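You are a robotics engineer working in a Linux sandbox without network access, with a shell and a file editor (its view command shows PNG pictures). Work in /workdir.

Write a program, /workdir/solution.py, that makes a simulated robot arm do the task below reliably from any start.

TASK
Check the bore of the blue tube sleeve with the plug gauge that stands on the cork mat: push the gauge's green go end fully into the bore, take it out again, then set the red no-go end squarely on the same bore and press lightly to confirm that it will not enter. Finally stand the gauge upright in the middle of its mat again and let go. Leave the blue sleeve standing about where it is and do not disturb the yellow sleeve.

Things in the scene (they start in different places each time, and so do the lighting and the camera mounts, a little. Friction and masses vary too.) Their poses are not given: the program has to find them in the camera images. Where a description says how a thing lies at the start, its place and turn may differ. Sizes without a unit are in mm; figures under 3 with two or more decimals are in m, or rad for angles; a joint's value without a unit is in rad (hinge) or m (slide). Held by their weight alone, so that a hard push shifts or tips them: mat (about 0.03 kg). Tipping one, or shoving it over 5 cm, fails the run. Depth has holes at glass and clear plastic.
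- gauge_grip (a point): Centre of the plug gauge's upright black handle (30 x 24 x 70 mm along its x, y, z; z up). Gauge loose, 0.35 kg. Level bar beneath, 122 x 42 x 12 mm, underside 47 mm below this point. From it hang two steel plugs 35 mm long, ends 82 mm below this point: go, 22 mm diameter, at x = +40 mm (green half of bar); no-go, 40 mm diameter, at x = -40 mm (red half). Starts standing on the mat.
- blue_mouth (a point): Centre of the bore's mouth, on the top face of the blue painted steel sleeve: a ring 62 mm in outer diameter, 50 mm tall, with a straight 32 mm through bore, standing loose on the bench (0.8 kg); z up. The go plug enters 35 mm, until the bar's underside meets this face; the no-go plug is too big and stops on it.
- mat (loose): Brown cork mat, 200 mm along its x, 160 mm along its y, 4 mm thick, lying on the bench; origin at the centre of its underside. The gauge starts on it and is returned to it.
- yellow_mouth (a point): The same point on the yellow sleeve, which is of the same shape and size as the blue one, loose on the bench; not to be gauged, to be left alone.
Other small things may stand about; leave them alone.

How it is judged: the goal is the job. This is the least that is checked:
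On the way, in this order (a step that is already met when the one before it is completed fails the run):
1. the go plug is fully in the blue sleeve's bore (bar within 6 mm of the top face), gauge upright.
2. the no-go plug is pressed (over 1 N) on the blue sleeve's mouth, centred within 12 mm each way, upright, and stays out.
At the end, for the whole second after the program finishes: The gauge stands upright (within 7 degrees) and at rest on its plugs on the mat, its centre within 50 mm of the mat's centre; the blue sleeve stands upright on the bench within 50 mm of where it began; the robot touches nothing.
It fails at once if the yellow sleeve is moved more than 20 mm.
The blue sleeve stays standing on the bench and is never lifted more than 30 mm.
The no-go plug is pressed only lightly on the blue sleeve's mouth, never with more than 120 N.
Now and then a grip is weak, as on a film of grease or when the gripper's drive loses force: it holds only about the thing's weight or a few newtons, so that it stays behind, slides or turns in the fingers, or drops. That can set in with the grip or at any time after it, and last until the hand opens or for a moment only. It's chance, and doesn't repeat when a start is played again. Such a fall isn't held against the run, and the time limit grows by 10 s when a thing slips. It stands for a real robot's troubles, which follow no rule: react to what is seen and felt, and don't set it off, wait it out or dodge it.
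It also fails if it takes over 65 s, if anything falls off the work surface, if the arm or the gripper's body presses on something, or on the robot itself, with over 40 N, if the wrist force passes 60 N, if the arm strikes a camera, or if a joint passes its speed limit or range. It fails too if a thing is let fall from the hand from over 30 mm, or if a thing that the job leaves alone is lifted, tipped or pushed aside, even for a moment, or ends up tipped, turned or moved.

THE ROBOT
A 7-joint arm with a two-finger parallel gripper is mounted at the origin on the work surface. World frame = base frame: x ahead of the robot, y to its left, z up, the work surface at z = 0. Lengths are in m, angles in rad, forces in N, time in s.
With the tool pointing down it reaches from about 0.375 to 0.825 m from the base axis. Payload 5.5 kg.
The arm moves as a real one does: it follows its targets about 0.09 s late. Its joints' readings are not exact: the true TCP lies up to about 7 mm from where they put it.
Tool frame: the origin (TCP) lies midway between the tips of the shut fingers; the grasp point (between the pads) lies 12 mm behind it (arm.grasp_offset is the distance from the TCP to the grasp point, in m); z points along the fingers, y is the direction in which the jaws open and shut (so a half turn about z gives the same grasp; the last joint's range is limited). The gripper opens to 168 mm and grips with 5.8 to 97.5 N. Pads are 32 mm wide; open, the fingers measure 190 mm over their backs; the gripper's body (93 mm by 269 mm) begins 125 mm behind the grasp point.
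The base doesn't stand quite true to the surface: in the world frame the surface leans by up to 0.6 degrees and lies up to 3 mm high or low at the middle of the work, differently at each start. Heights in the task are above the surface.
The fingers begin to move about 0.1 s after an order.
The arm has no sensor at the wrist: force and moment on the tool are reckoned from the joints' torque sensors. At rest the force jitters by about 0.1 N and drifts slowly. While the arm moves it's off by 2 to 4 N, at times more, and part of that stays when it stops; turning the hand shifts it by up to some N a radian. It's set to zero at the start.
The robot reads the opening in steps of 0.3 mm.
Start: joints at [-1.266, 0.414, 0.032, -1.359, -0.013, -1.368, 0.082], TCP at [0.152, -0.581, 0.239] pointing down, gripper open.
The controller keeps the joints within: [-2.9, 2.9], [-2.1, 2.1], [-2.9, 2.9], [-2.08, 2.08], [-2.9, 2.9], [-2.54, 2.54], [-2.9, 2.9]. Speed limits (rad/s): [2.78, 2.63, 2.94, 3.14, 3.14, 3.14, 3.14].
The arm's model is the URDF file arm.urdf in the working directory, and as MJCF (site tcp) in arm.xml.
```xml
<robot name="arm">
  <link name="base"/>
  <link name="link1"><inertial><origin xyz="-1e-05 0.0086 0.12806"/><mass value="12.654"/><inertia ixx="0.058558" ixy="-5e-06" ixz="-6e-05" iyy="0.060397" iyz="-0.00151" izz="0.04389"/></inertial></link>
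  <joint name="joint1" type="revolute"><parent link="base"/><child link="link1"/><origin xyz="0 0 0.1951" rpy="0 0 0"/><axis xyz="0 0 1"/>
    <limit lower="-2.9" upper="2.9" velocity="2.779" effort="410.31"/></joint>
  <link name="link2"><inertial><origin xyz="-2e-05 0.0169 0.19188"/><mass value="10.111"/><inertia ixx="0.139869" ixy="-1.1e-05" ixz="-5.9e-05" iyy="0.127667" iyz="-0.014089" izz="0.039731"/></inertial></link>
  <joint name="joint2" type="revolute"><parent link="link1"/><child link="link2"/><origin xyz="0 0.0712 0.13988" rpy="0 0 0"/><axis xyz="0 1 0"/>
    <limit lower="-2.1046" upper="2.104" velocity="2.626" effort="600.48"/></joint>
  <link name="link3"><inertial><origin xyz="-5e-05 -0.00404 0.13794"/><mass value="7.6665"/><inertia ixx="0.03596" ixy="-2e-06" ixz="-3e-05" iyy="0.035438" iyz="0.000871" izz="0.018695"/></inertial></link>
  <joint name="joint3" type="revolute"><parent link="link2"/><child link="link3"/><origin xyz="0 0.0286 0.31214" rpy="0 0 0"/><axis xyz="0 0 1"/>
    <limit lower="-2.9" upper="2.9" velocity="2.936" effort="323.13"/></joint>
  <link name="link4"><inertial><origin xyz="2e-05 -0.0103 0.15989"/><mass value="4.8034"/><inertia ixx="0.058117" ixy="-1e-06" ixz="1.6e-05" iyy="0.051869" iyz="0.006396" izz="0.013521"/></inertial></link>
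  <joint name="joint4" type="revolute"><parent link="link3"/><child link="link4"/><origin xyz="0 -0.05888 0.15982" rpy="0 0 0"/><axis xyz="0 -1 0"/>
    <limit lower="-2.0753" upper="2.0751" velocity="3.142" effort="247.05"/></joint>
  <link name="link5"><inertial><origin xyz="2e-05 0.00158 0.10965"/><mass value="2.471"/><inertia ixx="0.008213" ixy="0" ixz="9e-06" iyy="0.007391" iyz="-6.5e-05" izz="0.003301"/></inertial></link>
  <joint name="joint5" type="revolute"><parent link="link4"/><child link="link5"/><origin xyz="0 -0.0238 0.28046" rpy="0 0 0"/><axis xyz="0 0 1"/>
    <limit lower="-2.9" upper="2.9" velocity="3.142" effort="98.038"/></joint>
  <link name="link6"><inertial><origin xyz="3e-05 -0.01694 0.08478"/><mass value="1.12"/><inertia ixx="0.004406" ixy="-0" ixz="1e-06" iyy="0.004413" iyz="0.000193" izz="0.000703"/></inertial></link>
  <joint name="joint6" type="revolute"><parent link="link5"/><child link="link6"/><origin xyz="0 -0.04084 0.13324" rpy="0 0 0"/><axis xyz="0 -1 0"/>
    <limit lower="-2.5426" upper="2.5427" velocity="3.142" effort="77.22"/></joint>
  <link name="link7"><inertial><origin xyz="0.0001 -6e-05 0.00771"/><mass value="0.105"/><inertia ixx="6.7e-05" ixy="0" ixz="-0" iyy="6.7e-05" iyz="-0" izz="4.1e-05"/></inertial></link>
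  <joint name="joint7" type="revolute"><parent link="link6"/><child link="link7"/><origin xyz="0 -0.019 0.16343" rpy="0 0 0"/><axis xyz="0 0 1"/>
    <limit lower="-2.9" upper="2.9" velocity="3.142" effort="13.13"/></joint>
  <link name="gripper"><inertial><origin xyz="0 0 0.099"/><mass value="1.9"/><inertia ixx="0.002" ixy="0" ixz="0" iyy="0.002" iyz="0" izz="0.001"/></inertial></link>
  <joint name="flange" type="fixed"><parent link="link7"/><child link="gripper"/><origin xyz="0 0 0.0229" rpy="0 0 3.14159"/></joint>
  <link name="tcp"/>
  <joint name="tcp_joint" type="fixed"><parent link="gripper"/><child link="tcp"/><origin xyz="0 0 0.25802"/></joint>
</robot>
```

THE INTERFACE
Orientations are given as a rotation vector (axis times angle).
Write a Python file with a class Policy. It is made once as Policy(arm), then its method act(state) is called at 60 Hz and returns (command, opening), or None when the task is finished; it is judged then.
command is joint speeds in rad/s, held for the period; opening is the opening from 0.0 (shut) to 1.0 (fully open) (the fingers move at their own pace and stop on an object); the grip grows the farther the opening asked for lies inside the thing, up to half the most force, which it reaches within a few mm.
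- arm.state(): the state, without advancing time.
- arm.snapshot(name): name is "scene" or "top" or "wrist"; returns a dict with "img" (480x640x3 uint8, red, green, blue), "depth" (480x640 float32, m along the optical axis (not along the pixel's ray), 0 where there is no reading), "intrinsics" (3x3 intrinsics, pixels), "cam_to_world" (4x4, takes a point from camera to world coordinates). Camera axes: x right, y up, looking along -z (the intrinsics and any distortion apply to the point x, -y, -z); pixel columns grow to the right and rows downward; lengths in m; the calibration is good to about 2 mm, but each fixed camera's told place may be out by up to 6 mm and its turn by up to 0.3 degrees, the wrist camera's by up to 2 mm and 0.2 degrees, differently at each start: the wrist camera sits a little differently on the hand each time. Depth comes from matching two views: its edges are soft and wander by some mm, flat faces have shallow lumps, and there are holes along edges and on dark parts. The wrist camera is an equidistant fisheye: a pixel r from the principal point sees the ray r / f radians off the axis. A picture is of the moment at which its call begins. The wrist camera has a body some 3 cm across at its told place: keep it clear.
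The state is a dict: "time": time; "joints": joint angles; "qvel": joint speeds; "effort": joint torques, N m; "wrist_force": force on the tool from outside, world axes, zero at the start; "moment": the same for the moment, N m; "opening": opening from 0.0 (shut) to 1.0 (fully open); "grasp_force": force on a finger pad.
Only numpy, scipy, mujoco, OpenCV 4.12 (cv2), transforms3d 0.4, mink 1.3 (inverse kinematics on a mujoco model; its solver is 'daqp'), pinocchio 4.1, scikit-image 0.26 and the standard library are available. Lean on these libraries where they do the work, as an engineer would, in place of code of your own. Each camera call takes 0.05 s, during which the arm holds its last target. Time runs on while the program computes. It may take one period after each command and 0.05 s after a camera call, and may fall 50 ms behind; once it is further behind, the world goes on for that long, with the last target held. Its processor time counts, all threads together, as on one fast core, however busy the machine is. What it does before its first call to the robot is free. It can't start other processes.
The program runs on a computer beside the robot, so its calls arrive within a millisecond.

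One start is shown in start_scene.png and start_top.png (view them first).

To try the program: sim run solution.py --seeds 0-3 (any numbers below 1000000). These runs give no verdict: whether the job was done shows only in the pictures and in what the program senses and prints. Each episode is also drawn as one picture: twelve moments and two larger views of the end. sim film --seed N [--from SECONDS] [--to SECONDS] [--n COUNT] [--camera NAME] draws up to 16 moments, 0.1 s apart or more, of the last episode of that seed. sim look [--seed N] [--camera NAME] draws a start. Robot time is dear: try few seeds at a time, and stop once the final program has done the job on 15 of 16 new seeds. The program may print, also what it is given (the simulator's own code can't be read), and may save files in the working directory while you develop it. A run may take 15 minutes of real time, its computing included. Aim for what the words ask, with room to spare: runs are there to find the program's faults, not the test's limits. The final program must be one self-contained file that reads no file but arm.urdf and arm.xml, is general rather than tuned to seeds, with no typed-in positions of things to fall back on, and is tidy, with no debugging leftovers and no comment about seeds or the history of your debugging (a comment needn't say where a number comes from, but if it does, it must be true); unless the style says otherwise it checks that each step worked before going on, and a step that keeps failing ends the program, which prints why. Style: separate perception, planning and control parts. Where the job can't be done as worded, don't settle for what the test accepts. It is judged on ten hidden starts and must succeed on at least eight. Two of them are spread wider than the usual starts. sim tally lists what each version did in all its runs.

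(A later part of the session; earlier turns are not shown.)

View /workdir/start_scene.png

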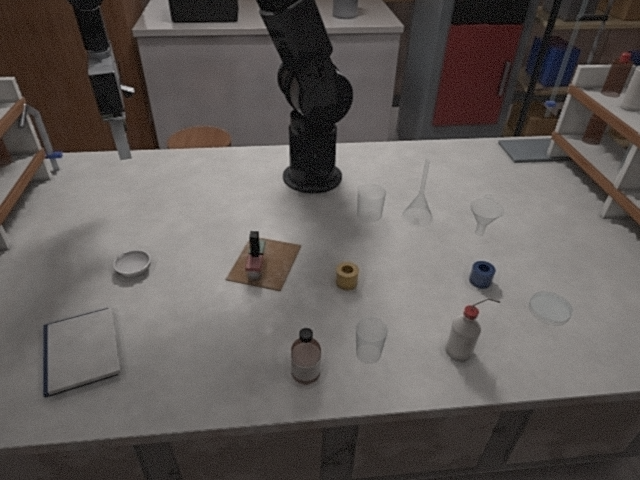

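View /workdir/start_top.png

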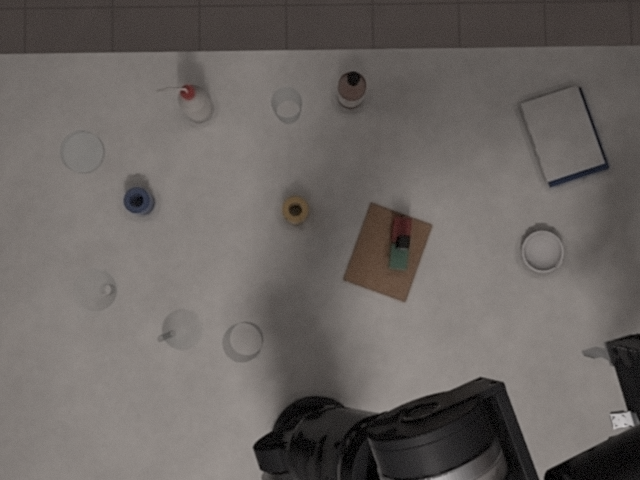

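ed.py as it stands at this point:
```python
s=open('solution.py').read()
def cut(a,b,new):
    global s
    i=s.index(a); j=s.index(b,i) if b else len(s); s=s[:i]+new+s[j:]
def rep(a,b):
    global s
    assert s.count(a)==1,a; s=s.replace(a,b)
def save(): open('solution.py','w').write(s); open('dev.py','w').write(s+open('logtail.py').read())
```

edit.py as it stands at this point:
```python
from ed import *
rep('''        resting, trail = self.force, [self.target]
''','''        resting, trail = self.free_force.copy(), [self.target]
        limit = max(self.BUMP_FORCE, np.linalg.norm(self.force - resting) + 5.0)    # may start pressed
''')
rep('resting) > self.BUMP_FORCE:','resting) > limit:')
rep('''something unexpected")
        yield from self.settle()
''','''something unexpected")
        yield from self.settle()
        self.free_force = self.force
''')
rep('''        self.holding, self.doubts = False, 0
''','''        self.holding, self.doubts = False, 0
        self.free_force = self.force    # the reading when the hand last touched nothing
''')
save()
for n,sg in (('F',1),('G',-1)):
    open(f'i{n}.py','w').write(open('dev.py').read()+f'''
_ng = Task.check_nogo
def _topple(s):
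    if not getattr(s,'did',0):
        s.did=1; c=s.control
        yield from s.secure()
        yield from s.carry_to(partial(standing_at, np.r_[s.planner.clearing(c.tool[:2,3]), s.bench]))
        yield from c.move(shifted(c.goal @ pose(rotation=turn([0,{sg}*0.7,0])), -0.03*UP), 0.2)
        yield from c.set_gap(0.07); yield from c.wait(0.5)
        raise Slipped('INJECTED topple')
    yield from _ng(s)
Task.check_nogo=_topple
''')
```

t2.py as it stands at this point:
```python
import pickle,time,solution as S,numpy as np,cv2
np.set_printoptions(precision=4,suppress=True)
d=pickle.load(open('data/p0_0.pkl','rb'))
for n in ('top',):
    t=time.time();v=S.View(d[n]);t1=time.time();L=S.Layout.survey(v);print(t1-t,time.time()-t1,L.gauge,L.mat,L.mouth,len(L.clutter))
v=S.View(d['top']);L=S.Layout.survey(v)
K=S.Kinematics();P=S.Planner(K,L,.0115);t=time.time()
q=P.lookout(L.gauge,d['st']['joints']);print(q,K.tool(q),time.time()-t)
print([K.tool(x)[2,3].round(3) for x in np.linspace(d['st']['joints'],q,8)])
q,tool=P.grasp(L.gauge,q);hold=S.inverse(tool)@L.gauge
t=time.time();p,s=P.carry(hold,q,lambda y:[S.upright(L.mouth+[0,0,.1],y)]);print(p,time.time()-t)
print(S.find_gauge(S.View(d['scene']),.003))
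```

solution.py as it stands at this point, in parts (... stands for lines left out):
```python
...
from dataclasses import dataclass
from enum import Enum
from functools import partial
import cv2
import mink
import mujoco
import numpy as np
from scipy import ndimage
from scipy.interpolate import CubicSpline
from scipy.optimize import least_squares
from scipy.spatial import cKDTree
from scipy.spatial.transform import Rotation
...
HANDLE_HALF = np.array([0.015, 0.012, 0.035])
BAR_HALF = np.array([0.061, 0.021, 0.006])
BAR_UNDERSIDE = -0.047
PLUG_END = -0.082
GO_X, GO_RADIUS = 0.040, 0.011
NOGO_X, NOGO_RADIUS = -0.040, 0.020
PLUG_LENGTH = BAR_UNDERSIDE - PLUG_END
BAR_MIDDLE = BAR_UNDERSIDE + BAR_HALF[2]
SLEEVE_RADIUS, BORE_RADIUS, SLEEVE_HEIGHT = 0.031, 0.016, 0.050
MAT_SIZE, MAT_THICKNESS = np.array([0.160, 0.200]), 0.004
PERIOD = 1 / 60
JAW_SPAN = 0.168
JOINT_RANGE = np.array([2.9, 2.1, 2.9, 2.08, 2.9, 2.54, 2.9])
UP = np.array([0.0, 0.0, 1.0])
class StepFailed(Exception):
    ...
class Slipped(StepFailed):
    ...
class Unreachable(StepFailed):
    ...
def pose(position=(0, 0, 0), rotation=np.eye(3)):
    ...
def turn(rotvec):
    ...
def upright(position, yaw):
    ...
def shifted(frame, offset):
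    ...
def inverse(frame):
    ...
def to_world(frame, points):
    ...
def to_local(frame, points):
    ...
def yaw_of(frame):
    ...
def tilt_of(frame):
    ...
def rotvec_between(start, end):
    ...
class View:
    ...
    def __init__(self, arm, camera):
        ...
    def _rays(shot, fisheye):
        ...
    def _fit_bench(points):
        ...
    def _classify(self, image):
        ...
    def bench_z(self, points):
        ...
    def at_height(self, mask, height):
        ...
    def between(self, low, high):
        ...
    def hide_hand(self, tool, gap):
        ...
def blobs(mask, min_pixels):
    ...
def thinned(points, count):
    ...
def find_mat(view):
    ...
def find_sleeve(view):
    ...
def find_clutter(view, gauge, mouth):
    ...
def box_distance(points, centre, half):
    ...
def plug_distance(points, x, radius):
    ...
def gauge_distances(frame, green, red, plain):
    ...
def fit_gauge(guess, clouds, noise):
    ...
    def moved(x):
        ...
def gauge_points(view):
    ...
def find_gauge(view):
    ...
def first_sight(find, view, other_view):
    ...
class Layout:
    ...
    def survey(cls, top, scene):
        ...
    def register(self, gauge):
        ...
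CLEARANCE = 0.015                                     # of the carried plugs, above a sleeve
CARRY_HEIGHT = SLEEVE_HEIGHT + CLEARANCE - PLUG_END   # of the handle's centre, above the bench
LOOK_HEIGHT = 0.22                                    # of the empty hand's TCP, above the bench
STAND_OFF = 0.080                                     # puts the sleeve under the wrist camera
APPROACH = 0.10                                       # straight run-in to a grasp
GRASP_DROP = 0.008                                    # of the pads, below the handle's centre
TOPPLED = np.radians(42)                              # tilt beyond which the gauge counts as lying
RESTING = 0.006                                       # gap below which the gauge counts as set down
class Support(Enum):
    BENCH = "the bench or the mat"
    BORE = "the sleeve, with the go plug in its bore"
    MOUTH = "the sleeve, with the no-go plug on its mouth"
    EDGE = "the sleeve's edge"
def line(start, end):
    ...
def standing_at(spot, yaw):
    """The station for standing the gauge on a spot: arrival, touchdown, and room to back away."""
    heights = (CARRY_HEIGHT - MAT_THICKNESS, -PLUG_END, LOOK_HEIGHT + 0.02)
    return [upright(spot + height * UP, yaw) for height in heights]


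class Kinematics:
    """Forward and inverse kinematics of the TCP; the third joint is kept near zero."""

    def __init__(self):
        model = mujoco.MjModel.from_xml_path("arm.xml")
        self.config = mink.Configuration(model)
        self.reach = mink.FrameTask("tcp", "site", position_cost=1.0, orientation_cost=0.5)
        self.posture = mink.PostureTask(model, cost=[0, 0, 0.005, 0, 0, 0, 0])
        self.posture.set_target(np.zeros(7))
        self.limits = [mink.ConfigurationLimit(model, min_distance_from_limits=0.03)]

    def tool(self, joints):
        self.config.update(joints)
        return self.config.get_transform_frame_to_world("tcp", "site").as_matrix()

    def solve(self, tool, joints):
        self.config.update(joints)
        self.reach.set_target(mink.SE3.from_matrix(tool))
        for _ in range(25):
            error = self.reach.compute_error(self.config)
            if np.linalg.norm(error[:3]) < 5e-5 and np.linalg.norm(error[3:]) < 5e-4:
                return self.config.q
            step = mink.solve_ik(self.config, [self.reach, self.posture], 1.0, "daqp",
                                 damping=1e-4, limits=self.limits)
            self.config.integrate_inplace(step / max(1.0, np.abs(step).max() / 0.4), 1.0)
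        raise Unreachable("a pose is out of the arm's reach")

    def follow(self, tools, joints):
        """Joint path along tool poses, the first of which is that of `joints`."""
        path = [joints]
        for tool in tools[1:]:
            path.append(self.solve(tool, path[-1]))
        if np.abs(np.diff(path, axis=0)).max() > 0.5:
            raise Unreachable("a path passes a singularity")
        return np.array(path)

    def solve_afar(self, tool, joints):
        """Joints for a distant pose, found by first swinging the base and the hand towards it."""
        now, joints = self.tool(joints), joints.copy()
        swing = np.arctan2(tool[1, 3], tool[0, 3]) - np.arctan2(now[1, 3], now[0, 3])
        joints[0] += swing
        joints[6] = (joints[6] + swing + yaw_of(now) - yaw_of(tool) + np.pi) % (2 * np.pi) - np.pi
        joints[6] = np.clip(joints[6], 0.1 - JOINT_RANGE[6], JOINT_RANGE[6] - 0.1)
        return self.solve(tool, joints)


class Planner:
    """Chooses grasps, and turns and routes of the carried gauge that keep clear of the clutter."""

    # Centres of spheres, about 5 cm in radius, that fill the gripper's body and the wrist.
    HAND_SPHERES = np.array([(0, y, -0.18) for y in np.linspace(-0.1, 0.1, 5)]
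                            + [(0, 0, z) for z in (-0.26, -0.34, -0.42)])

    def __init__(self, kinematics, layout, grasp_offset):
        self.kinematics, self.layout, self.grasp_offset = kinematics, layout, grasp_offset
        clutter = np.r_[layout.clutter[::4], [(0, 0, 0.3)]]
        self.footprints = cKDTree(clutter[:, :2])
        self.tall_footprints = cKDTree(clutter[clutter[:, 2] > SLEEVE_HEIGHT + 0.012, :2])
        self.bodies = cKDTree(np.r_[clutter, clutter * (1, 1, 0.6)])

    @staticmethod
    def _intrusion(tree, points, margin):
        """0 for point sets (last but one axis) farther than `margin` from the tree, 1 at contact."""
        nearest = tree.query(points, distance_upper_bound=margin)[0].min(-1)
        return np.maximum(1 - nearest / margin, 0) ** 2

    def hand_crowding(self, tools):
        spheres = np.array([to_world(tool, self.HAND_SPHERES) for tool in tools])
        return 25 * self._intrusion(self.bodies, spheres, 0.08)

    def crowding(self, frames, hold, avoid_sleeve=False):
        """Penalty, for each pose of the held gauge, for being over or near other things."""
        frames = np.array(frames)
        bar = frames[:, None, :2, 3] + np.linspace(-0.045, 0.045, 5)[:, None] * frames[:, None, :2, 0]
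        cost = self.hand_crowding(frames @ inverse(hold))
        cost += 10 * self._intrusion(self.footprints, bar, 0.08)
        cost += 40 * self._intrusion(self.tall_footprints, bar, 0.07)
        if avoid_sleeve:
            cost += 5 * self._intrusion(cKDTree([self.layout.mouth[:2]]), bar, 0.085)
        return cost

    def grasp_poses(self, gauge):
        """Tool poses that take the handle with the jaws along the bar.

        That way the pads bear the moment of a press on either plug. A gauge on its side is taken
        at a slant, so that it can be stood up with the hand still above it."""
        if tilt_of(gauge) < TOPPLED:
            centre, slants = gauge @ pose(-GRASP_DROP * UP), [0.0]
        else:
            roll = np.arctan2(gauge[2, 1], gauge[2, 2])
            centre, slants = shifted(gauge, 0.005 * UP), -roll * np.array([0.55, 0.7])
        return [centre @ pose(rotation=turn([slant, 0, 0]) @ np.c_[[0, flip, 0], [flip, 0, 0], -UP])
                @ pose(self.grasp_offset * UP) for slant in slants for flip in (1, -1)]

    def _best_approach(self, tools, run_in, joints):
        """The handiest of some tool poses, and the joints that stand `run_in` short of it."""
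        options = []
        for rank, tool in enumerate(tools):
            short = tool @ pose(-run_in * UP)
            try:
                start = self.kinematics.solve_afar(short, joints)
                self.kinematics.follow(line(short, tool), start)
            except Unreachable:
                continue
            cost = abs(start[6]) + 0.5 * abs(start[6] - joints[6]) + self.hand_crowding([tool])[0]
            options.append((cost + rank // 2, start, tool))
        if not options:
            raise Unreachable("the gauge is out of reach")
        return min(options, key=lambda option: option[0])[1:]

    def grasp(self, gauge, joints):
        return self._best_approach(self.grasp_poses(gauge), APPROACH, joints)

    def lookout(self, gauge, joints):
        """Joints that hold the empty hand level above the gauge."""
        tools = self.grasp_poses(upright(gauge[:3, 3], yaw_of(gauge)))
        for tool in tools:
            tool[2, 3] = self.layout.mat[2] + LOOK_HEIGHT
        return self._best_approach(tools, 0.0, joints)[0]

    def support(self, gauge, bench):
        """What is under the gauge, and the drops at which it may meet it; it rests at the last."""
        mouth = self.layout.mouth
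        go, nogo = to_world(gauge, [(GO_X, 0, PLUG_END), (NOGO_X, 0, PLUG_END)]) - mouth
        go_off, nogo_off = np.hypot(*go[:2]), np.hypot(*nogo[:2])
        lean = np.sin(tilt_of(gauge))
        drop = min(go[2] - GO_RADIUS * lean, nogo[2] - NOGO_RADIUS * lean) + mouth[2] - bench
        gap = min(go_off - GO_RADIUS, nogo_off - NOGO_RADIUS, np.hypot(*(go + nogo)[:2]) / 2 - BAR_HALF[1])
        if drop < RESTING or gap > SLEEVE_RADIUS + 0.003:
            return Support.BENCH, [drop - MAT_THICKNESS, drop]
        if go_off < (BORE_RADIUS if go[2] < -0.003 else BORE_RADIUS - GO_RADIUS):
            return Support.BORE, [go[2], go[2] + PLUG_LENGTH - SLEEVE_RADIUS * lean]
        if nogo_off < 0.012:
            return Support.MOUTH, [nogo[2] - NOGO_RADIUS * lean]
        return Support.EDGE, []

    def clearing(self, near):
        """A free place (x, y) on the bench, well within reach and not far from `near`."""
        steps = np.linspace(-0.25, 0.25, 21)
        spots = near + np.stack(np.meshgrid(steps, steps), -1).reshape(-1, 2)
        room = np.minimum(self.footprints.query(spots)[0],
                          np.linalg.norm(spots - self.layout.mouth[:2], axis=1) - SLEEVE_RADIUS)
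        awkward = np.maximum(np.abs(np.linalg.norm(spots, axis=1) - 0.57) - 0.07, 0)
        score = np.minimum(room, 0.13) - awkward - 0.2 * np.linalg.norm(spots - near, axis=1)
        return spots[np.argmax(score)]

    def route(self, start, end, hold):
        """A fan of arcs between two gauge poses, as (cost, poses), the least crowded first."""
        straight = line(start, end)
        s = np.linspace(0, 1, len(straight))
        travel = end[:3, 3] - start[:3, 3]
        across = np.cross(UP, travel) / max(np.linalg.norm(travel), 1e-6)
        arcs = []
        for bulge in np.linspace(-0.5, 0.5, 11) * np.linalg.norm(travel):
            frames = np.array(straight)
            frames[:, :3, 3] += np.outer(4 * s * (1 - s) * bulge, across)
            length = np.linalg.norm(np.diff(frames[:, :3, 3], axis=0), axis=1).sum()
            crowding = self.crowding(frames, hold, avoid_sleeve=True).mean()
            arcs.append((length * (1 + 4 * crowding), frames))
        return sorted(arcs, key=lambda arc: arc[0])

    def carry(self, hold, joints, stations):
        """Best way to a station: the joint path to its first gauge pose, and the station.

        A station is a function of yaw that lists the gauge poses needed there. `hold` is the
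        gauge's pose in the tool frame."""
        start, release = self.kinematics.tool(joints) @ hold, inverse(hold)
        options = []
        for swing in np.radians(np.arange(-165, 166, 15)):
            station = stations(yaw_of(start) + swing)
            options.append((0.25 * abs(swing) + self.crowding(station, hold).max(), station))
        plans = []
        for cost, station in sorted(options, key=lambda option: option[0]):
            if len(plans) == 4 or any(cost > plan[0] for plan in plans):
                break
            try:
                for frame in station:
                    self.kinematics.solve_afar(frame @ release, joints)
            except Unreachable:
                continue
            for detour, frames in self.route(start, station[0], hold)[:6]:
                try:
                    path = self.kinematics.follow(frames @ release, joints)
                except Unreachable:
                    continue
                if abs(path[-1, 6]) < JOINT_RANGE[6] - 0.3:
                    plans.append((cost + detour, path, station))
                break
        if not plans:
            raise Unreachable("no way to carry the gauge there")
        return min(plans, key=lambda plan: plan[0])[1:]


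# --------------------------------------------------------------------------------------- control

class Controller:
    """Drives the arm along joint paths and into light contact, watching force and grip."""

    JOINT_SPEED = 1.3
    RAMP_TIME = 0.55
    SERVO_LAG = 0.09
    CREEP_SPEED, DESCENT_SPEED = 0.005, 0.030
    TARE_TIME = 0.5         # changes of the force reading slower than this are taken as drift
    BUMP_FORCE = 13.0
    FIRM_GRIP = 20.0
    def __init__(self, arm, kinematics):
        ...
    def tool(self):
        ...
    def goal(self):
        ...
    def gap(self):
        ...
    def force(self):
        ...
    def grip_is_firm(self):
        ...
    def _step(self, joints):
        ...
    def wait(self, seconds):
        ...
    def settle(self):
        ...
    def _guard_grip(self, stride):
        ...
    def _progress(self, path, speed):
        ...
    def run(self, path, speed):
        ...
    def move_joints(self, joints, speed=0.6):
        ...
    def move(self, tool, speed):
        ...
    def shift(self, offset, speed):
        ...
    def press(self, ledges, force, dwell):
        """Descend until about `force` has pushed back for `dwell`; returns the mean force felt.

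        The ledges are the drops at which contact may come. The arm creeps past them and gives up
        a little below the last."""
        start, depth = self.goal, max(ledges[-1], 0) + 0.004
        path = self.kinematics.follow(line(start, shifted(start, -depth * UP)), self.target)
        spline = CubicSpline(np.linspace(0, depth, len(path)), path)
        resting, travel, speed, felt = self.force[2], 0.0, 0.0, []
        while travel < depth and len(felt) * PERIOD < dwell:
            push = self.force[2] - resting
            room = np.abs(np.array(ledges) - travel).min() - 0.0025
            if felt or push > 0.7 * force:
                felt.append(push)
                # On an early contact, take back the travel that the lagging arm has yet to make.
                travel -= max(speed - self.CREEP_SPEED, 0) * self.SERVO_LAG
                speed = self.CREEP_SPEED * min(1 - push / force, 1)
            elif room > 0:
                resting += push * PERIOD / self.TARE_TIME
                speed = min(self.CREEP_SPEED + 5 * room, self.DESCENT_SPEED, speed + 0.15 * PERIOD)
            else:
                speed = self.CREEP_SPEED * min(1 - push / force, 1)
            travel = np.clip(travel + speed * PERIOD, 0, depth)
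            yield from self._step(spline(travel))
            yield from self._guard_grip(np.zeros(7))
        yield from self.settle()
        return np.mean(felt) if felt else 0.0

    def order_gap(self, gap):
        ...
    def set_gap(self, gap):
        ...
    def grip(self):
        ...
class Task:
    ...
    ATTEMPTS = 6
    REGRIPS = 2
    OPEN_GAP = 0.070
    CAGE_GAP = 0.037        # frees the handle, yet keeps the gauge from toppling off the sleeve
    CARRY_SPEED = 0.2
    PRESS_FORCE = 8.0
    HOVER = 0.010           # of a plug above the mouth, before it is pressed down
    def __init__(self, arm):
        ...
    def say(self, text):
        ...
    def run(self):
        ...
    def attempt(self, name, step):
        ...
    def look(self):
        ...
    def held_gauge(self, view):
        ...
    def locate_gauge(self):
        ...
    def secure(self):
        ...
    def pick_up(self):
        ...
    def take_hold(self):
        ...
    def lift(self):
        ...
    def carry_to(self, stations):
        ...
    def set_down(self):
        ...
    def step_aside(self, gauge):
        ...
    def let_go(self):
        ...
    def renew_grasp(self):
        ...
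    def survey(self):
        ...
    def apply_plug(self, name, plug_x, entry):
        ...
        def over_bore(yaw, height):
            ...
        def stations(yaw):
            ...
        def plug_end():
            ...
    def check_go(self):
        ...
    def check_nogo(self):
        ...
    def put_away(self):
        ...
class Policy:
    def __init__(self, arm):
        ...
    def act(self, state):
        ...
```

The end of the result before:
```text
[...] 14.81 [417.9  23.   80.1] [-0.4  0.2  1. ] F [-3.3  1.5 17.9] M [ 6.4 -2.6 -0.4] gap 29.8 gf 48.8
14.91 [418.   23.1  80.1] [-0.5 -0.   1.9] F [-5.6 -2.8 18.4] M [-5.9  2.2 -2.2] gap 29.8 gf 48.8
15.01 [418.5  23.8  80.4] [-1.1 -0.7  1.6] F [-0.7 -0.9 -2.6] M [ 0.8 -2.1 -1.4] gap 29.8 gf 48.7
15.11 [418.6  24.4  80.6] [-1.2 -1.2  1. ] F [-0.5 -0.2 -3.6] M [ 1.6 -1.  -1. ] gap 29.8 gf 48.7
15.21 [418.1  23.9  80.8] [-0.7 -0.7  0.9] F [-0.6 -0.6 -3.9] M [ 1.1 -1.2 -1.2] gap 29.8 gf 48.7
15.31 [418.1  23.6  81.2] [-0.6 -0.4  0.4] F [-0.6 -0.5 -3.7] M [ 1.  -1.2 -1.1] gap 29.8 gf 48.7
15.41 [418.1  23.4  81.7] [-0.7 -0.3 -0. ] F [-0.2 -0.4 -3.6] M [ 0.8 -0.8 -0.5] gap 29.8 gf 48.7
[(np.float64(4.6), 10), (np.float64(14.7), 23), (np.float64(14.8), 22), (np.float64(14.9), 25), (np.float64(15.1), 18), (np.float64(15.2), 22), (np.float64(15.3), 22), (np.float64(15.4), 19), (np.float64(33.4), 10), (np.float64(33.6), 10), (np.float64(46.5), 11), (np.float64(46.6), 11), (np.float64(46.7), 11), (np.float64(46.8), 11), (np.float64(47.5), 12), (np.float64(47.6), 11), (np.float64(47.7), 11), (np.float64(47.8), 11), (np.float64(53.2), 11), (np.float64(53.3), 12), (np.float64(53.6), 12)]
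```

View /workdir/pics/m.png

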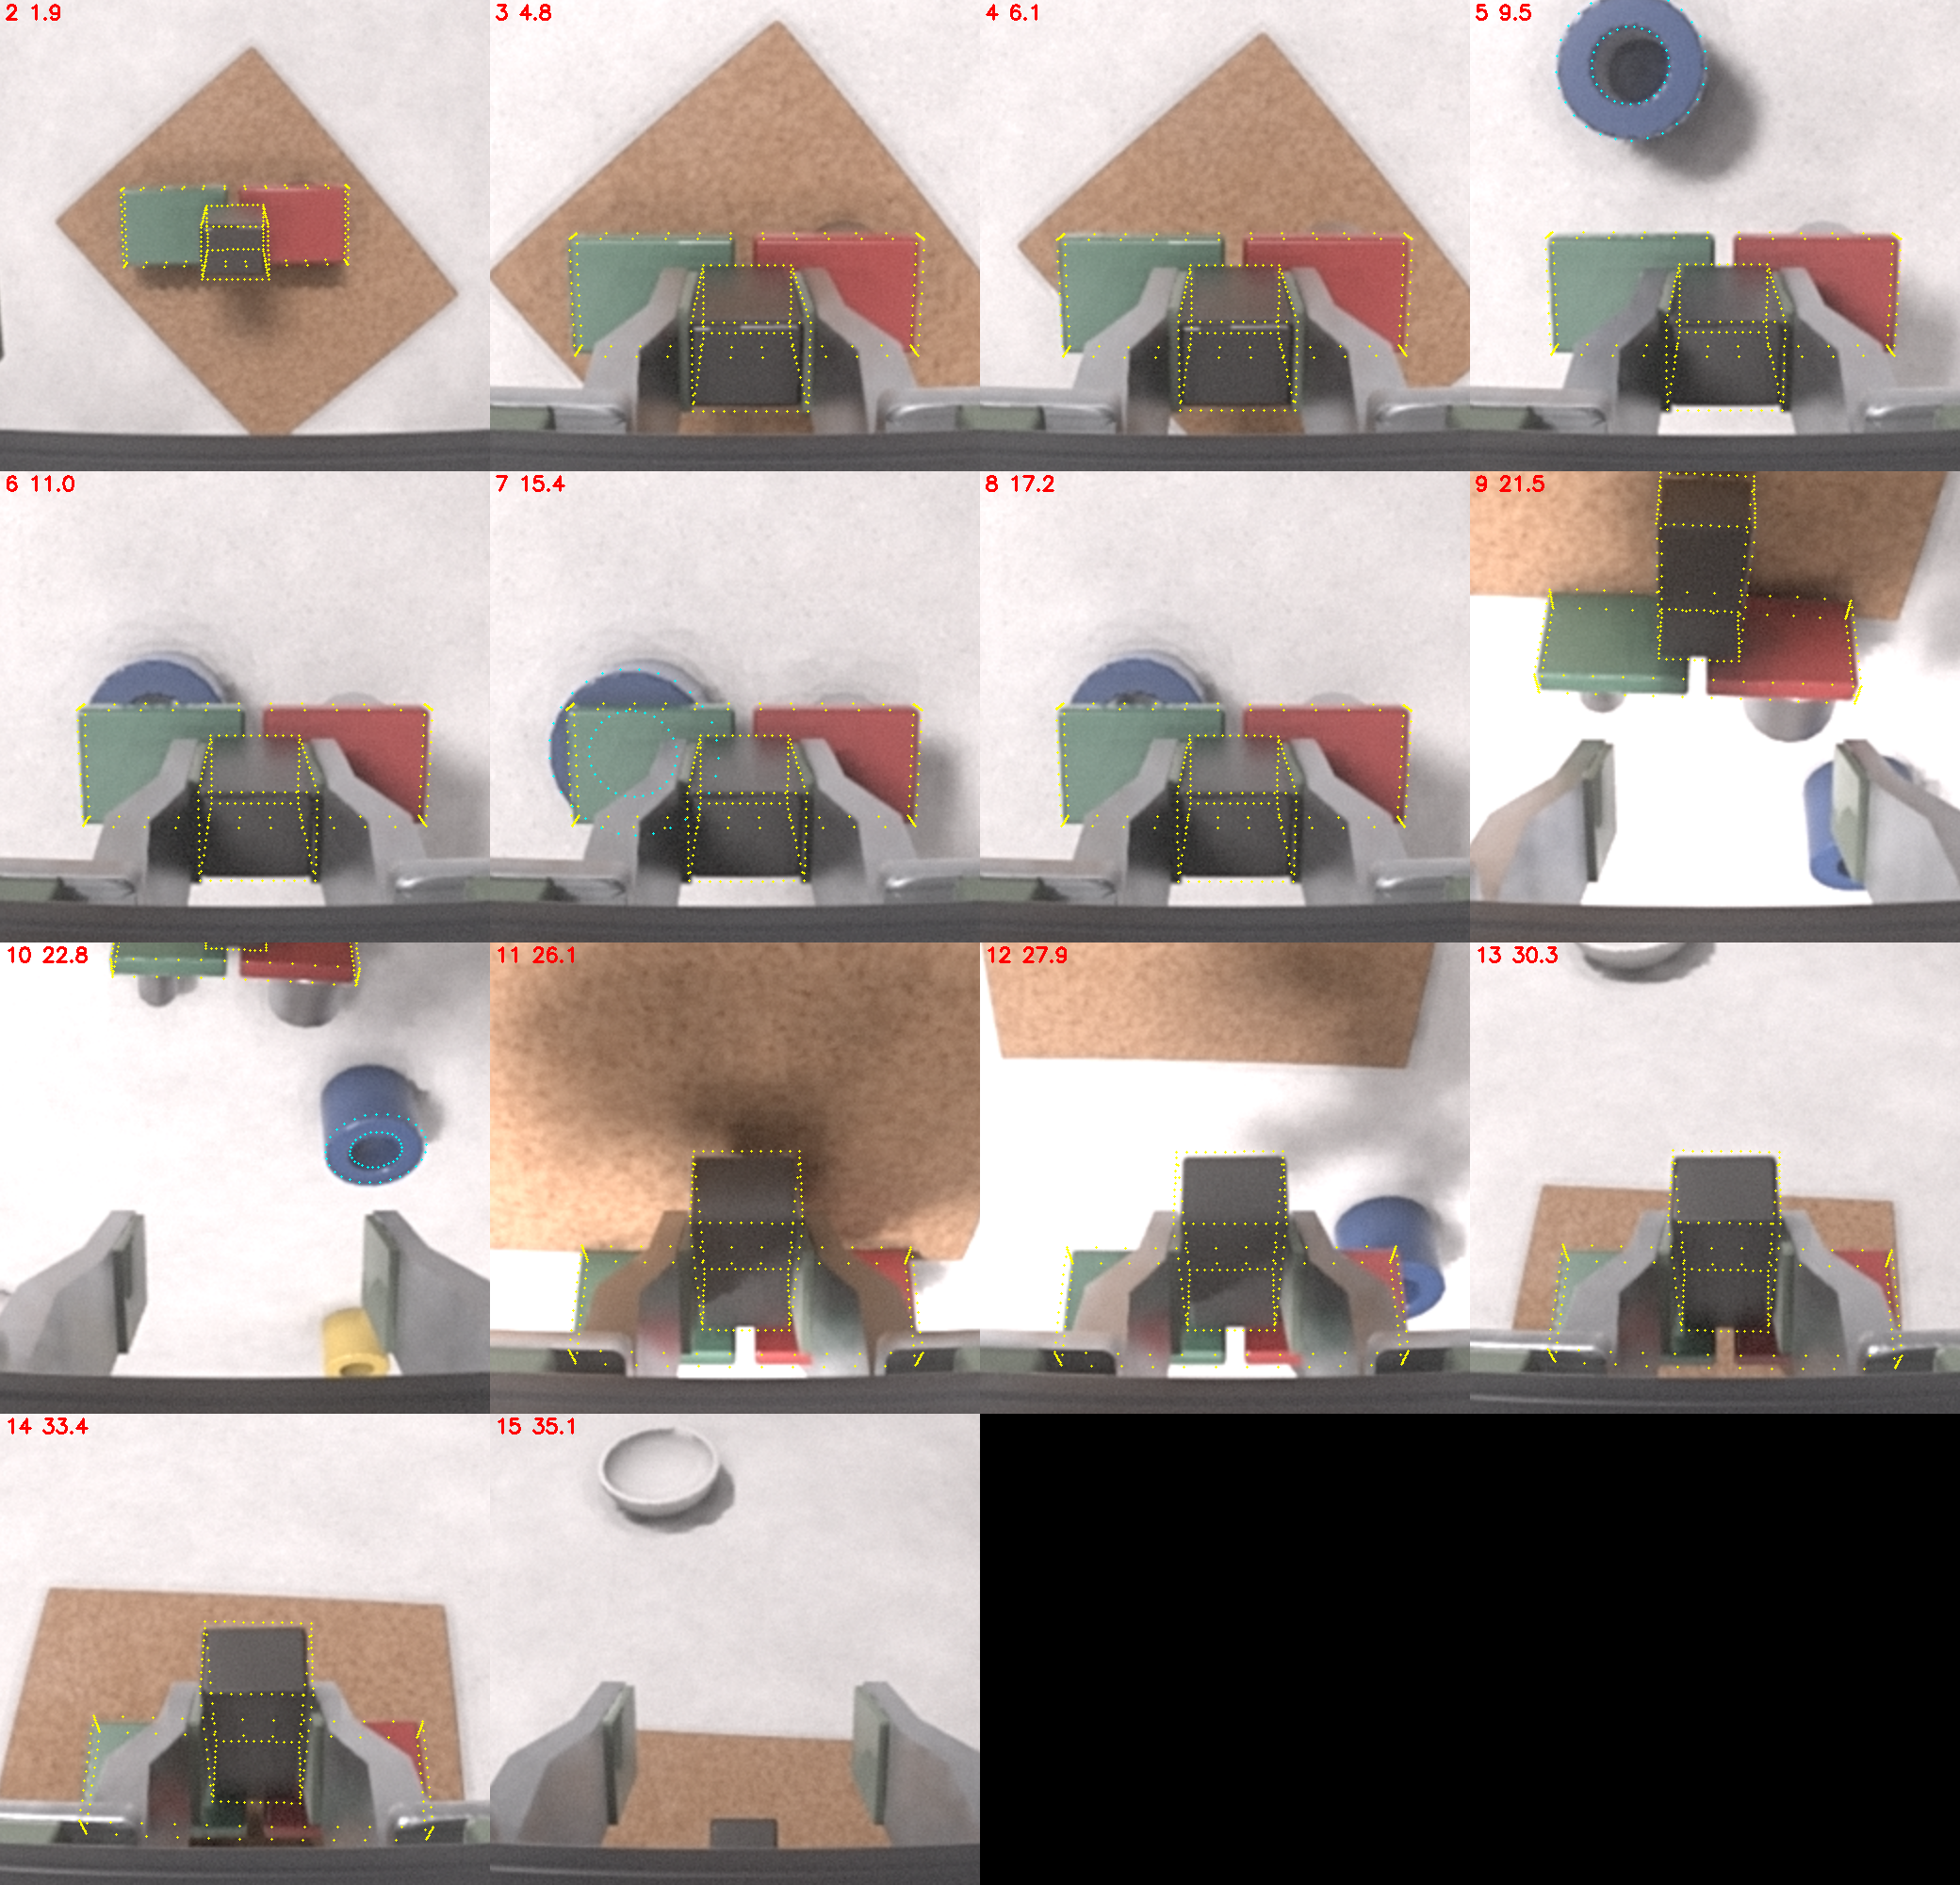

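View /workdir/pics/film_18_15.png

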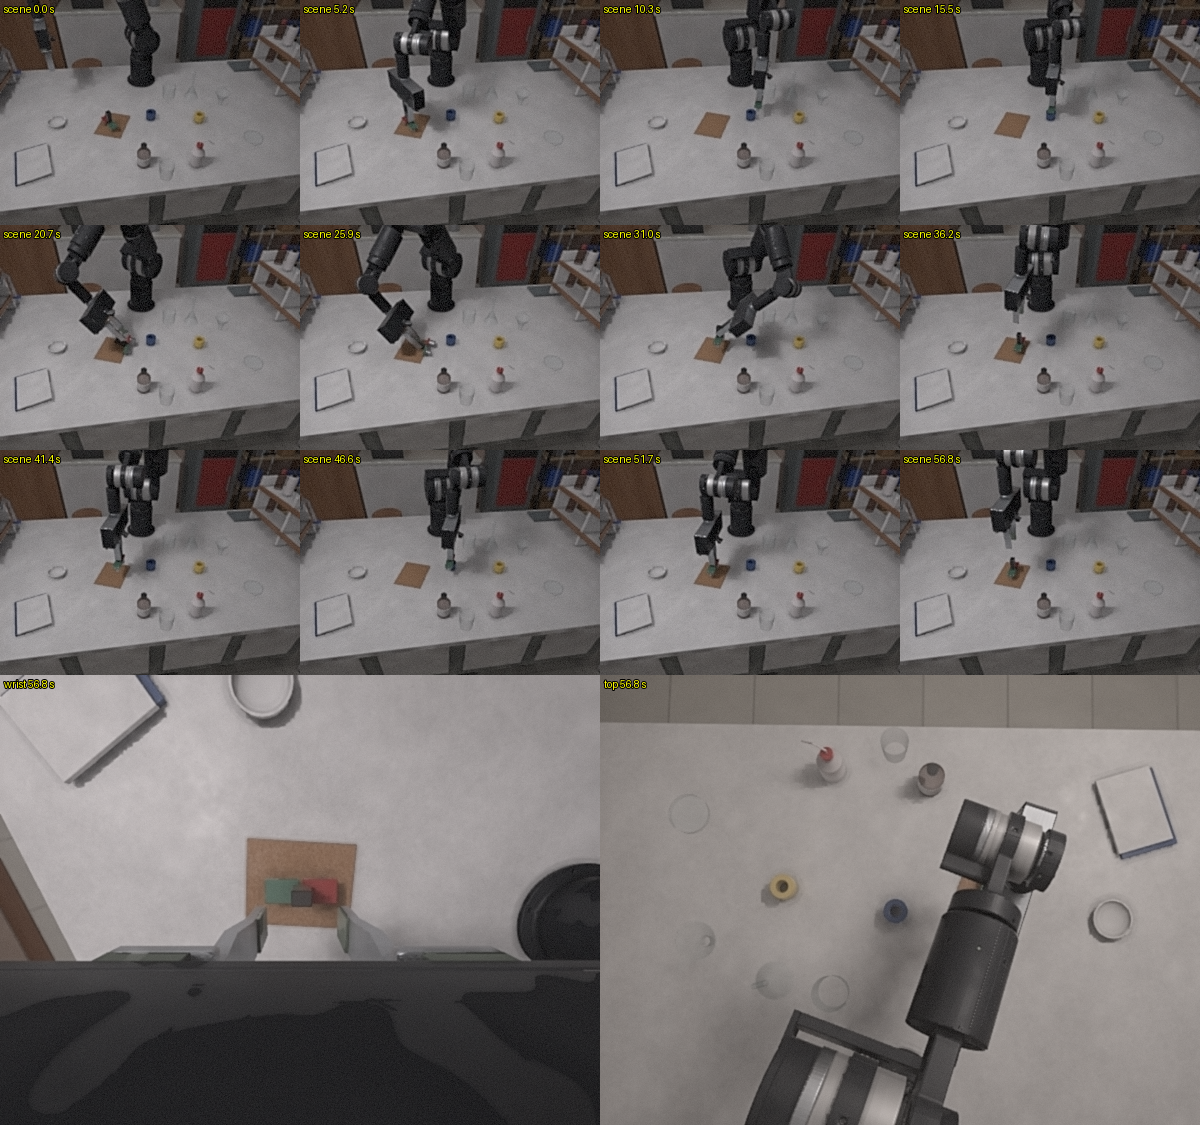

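```bash
cd /workdir; cat > edit.py <<'E'
from ed import *
rep('''self.SERVO_LAG
                speed = self.CREEP_SPEED * min(1 - push / force, 1)
''','''self.SERVO_LAG
                excess = push - np.clip(push, force, 3 * force)
                speed = min(-excess / force, 1) * self.CREEP_SPEED
''')
rep('0.005, 0.030','0.004, 0.030')
rep('.min() - 0.0025','.min() - 0.002')
rep('''        a little below the last."""''','''        a little below the last. In contact it stands still unless the force is low or very high."""''')
save()
E
python3 edit.py; cat > t5.py <<'E'
import pickle,solution as S,numpy as np,time
from functools import partial
d=pickle.load(open('data/p0_0.pkl','rb'));A=type("A",(),{"snapshot":lambda s,n:d[n]})()
L=S.Layout.survey(S.View(A,'top'),S.View(A,'scene'));K=S.Kinematics();q0=d['st']['joints']
P=S.Planner(K,L,.0115)
for r in (.36,.37,.38,.39,.40,.41,.8,.82,.84):
    try: g=S.upright([r*.9,-r*.436,.086],1);P.grasp(g,P.lookout(g,q0));print(r,'ok',end='; ')
    except S.StepFailed: print(r,'no',end='; ')
rng=np.random.default_rng(1);base=L.clutter[np.linalg.norm(L.clutter[:,:2]-[.46,.32],axis=1)>.06];yel=L.clutter[np.linalg.norm(L.clutter[:,:2]-[.46,.32],axis=1)<.06]-[.46,.32,0]
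bad=0;tm=[];dur=[]
for i in range(150):
    while 1:
        L.mouth=np.r_[rng.uniform(.38,.70),rng.uniform(-.08,.45),.05];y=np.r_[rng.uniform(.38,.7),rng.uniform(-.08,.45),0]
        L.mat=np.r_[rng.uniform(.40,.72),rng.uniform(-.38,-.1),.004]
        L.clutter=np.r_[base,yel+y]
        if min(np.linalg.norm(L.clutter[:,:2]-L.mouth[:2],axis=1))>.08 and np.linalg.norm(L.mat-L.mouth)>.17 and min(np.linalg.norm(L.clutter[:,:2]-L.mat[:2],axis=1))>.11: break
    P=S.Planner(K,L,.0115);g=S.upright(L.mat+[0,0,.082],rng.uniform(-3.14,3.14))
    try:
        st='grasp';q,tool=P.grasp(g,P.lookout(g,q0));hold=S.inverse(tool)@g;q=K.solve(S.shifted(tool,[0,0,.061]),q);mc=[];T=0
        for st,px,en in (('go',.04,.035),('nogo',-.04,0),('mat',0,0)):
            ob=lambda yaw,h:S.upright(L.mouth,yaw)@S.pose((-px,0,h+.082))
            f=(lambda yaw:[S.shifted(ob(yaw,.015),-.08*(ob(yaw,.015)@S.inverse(hold))[:3,0]),ob(yaw,.015),ob(yaw,-en)]) if st!='mat' else partial(S.standing_at,L.mat)
            t=time.time();p,s=P.carry(hold,q,f);tm.append(time.time()-t);q=p[-1];T+=len(S.Controller._progress(type('C',(S.Controller,),{'__init__':lambda s:None,'kinematics':K})(),p,.2))/60
            fr=np.array([K.tool(x)@hold for x in p]+s);bar=fr[:,None,:2,3]+np.linspace(-.04,.04,5)[:,None]*fr[:,None,:2,0]
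            mc.append((P.tall_footprints.query(bar)[0].min()-.021,P.footprints.query(bar[-2:])[0].min()-.021))
            if st!='mat':
                for a,b in ((0,1),(1,2),(2,1)): q=K.follow(S.line(s[a]@S.inverse(hold),s[b]@S.inverse(hold)),q)[-1]
        dur.append(T)
        if np.min(mc)<.02: print('close',L.mouth.round(2),np.round(mc,3).ravel())
    except S.StepFailed as e: bad+=1;print(st,e,L.mouth.round(2),L.mat.round(2))
print(bad,max(tm),np.percentile(dur,[50,90,100]))
E
OMP_NUM_THREADS=1 python3 t5.py; sed -n '/^class Task/,$p' solution.py; awk 'length>110' solution.py
```

```text
0.36 no; 0.37 no; 0.38 no; 0.39 no; 0.4 no; 0.41 no; 0.8 ok; 0.82 ok; 0.84 no; nogo no way to carry the gauge there [ 0.39 -0.04  0.05] [ 0.55 -0.13  0.  ]
1 0.34715962409973145 [ 7.45        9.53666667 11.51666667]
class Task:
    """The gauging job: each step is checked and, if need be, repeated with a fresh grasp."""

    ATTEMPTS = 6
    REGRIPS = 2
    OPEN_GAP = 0.070
    CAGE_GAP = 0.037        # frees the handle, yet keeps the gauge from toppling off the sleeve
    CARRY_SPEED = 0.2
    PRESS_FORCE = 8.0
    HOVER = 0.010           # of a plug above the mouth, before it is pressed down

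    def __init__(self, arm):
        self.arm = arm
        self.kinematics = Kinematics()
        self.control = Controller(arm, self.kinematics)
        self.layout = self.planner = None
        self.sighting = None    # the loose gauge's pose, while it is known
        self.hold = None        # the gauge's pose in the tool frame, while it is held
        self.slipped = False    # whether the present grasp must be renewed
        self.regrips = 0        # how often this step has renewed its grasp on top of the sleeve
        self.bench = 0.0        # the bench's z under the hand

    def say(self, text):
        print(f"[{self.control.state['time']:5.1f} s] {text}")

    def run(self):
        steps = (("survey", self.survey), ("go check", self.check_go),
                 ("no-go check", self.check_nogo), ("putting away", self.put_away))
        for name, step in steps:
            if not (yield from self.attempt(name, step)):
                self.say(f"giving up: {name} failed {self.ATTEMPTS} times, for the reasons above")
                if self.hold is not None and step != self.put_away:
                    yield from self.attempt("putting away", self.put_away)
                return
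        self.say("done: the go plug enters, the no-go plug does not, the gauge is back on its mat")

    def attempt(self, name, step):
        for _ in range(self.ATTEMPTS):
            try:
                yield from step()
                return True
            except StepFailed as failure:
                self.say(f"{name}: {failure}")
                self.slipped |= isinstance(failure, Slipped)
                yield from self.control.wait(0.2)
        return False

    # Looking

    def look(self):
        view = View(self.arm, "wrist")
        view.hide_hand(self.control.tool, self.control.gap)
        self.bench = view.bench_z(self.control.tool[:3, 3])
        return view

    def held_gauge(self, view):
        """The held gauge's pose; raises Slipped if it is no longer where it was gripped."""
        try:
            gauge = find_gauge(view)
        except StepFailed as failure:
            raise Slipped(failure) from failure
        expected = self.control.tool @ self.hold
        drift = np.linalg.norm(gauge[:3, 3] - expected[:3, 3])
        twist = np.linalg.norm(rotvec_between(expected, gauge))
        if drift > 0.004 or twist > np.radians(4):
            raise Slipped(f"the gauge moved {drift * 1e3:.0f} mm and "
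                          f"{np.degrees(twist):.0f} degrees in the fingers")
        return gauge

    def locate_gauge(self):
        """The loose gauge's pose, seen from above with the wrist camera."""
        control = self.control
        try:
            gauge = find_gauge(self.look())
            if np.linalg.norm(gauge[:2, 3] - control.tool[:2, 3]) < 0.04:
                return gauge
        except StepFailed:
            gauge = first_sight(find_gauge, View(self.arm, "scene"), View(self.arm, "top"))
        yield from control.move_joints(self.planner.lookout(gauge, control.target))
        return find_gauge(self.look())

    # Handling

    def secure(self):
        """From any state, get the gauge hanging upright in a sound grip at carrying height."""
        if self.slipped:
            yield from self.renew_grasp()
        if self.hold is None:
            yield from self.pick_up()
        yield from self.lift()
        if -self.hold[2, 2] < np.cos(np.radians(25)):
            # Held at a slant after a fall: stand it up nearby, then grasp it from above.
            spot = self.planner.clearing(self.control.tool[:2, 3])
            yield from self.carry_to(partial(standing_at, np.r_[spot, self.bench]))
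            yield from self.set_down()
            yield from self.pick_up()
            yield from self.lift()

    def pick_up(self):
        control = self.control
        gauge, self.sighting = self.sighting, None
        if gauge is None:
            yield from self.let_go()
            gauge = yield from self.locate_gauge()
        start, tool = self.planner.grasp(gauge, control.target)
        control.order_gap(self.OPEN_GAP)
        yield from control.move_joints(start)
        yield from control.set_gap(self.OPEN_GAP)
        yield from control.move(tool, 0.13)
        yield from self.take_hold()

    def take_hold(self):
        yield from self.control.grip()
        self.hold = inverse(self.control.tool) @ find_gauge(self.look())

    def lift(self):
        """Raise the gauge to carrying height: gently near the sleeve, and along its axis if it leans."""
        control = self.control
        gauge = control.tool @ self.hold
        near_sleeve = np.linalg.norm(gauge[:2, 3] - self.layout.mouth[:2]) < 0.06
        speed = 0.05 if near_sleeve else 0.12
        if np.radians(5) < tilt_of(gauge) < TOPPLED and gauge[2, 3] < self.bench + CARRY_HEIGHT - 0.02:
            yield from control.shift(0.04 * gauge[:3, 2], speed)
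        rise = self.bench + CARRY_HEIGHT - (control.goal @ self.hold)[2, 3]
        if rise > 0.002:
            yield from control.shift(rise * UP, speed)
        self.held_gauge(self.look())

    def carry_to(self, stations):
        path, station = self.planner.carry(self.hold, self.control.target, stations)
        yield from self.control.run(path, self.CARRY_SPEED)
        return station

    def set_down(self):
        """Lower the gauge until it is seen to rest on something that can bear it, and say on what."""
        control = self.control
        control.holding = False
        for _ in range(4):
            if control.gap < HANDLE_HALF[1]:
                return None
            gauge = find_gauge(self.look())
            support, ledges = self.planner.support(gauge, self.bench)
            if support is Support.EDGE or (support is Support.MOUTH and self.regrips >= self.REGRIPS):
                yield from self.step_aside(gauge)
            elif ledges[-1] < RESTING:
                return support
            else:
                yield from control.press(ledges, self.PRESS_FORCE, dwell=0.1)
        raise Slipped("the gauge does not come to rest")

    def step_aside(self, gauge):
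        """Take the gauge off the sleeve, sideways."""
        away = (gauge[:3, 3] - self.layout.mouth) * (1, 1, 0)
        side = np.cross(UP, gauge[:3, 0])
        side *= np.copysign(1, away @ side)
        yield from self.control.shift(max(self.bench + CARRY_HEIGHT - gauge[2, 3], 0) * UP, 0.06)
        yield from self.control.shift(side * (STAND_OFF - away @ side), 0.1)

    def let_go(self):
        """Open the hand and raise it to where its camera has a good view."""
        control = self.control
        self.hold = None
        yield from control.set_gap(self.OPEN_GAP)
        low = control.goal[2, 3] < self.bench + CARRY_HEIGHT
        if low and abs(control.goal[2, 1]) > 0.1:       # the fingers straddle a leaning handle
            yield from control.shift(-0.06 * control.goal[:3, 2], 0.15)
        rise = self.bench + LOOK_HEIGHT - control.goal[2, 3]
        if rise > 0.01:
            yield from control.shift(rise * UP, 0.25)

    def renew_grasp(self):
        """After a slip, let the gauge rest on something before the hand opens.

        On the sleeve it would tip if let go, so there the fingers only part a little and close
        again. Elsewhere, or if that does not help, it is left to be picked up afresh."""
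        control = self.control
        support = yield from self.set_down()
        self.slipped = False
        well_on_handle = control.tool[2, 3] < self.bench + SLEEVE_HEIGHT - BAR_UNDERSIDE + 0.005
        if support is Support.MOUTH or (support is Support.BORE and well_on_handle
                                        and self.regrips < self.REGRIPS):
            self.regrips += 1
            self.hold = None
            yield from control.set_gap(self.CAGE_GAP)
            yield from self.take_hold()
        else:
            yield from self.let_go()

    # Steps

    def survey(self):
        """Find everything with the top camera, then the gauge again with the wrist camera."""
        control = self.control
        if self.layout is None:
            self.layout = Layout.survey(View(self.arm, "top"), View(self.arm, "scene"))
        self.planner = Planner(self.kinematics, self.layout, self.arm.grasp_offset)
        yield from control.move_joints(self.planner.lookout(self.layout.gauge, control.target))
        self.sighting = find_gauge(self.look())
        self.layout.register(self.sighting)
        self.planner = Planner(self.kinematics, self.layout, self.arm.grasp_offset)

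    def apply_plug(self, name, plug_x, entry):
        """Press a plug down on the bore and check that it stops `entry` deep, square and centred."""
        control = self.control

        def over_bore(yaw, height):
            return upright(self.layout.mouth, yaw) @ pose((-plug_x, 0, height - PLUG_END))

        def stations(yaw):
            hover = over_bore(yaw, CLEARANCE)
            camera_side = (hover @ inverse(self.hold))[:3, 0]
            return [shifted(hover, -STAND_OFF * camera_side), hover, over_bore(yaw, -entry)]

        def plug_end():
            gauge = self.held_gauge(self.look())
            return to_world(gauge, (plug_x, 0, PLUG_END)) - self.layout.mouth, tilt_of(gauge)

        yield from self.secure()
        station = yield from self.carry_to(stations)
        view = self.look()
        self.hold = inverse(control.tool) @ self.held_gauge(view)
        self.layout.mouth = find_sleeve(view)
        yield from control.move(over_bore(yaw_of(station[1]), self.HOVER) @ inverse(self.hold), 0.12)
        height = plug_end()[0][2]
        force = yield from control.press([height, height + entry], self.PRESS_FORCE, dwell=0.5)
        end, tilt = plug_end()
        depth, off_centre = -end[2], np.hypot(*end[:2])
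        reading = (f"the {name} plug stops {depth * 1e3:.1f} mm deep under {force:.1f} N, "
                   f"{off_centre * 1e3:.1f} mm off centre, {np.degrees(tilt):.1f} degrees off upright")
        if abs(depth - entry) > 0.003 or off_centre > 0.006 or tilt > np.radians(3):
            raise StepFailed(reading)
        if force < 0.4 * self.PRESS_FORCE:
            raise Slipped(f"no firm contact: {reading}")
        self.regrips = 0
        self.say(reading)

    def check_go(self):
        yield from self.apply_plug("go", GO_X, PLUG_LENGTH)

    def check_nogo(self):
        yield from self.apply_plug("no-go", NOGO_X, 0.0)

    def put_away(self):
        yield from self.secure()
        yield from self.carry_to(partial(standing_at, self.layout.mat))
        self.held_gauge(self.look())
        yield from self.set_down()
        yield from self.let_go()
        gauge = yield from self.locate_gauge()
        off_centre, tilt = np.linalg.norm(gauge[:2, 3] - self.layout.mat[:2]), tilt_of(gauge)
        reading = (f"the gauge stands {off_centre * 1e3:.0f} mm from the mat's centre, "
                   f"{np.degrees(tilt):.1f} degrees off upright")
        if off_centre > 0.015 or tilt > np.radians(4):
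            raise StepFailed(reading)
        self.say(reading)


class Policy:
    def __init__(self, arm):
        self.task = Task(arm)
        self.commands = self.task.run()

    def act(self, state):
        self.task.control.state = state
        return next(self.commands, None)
```

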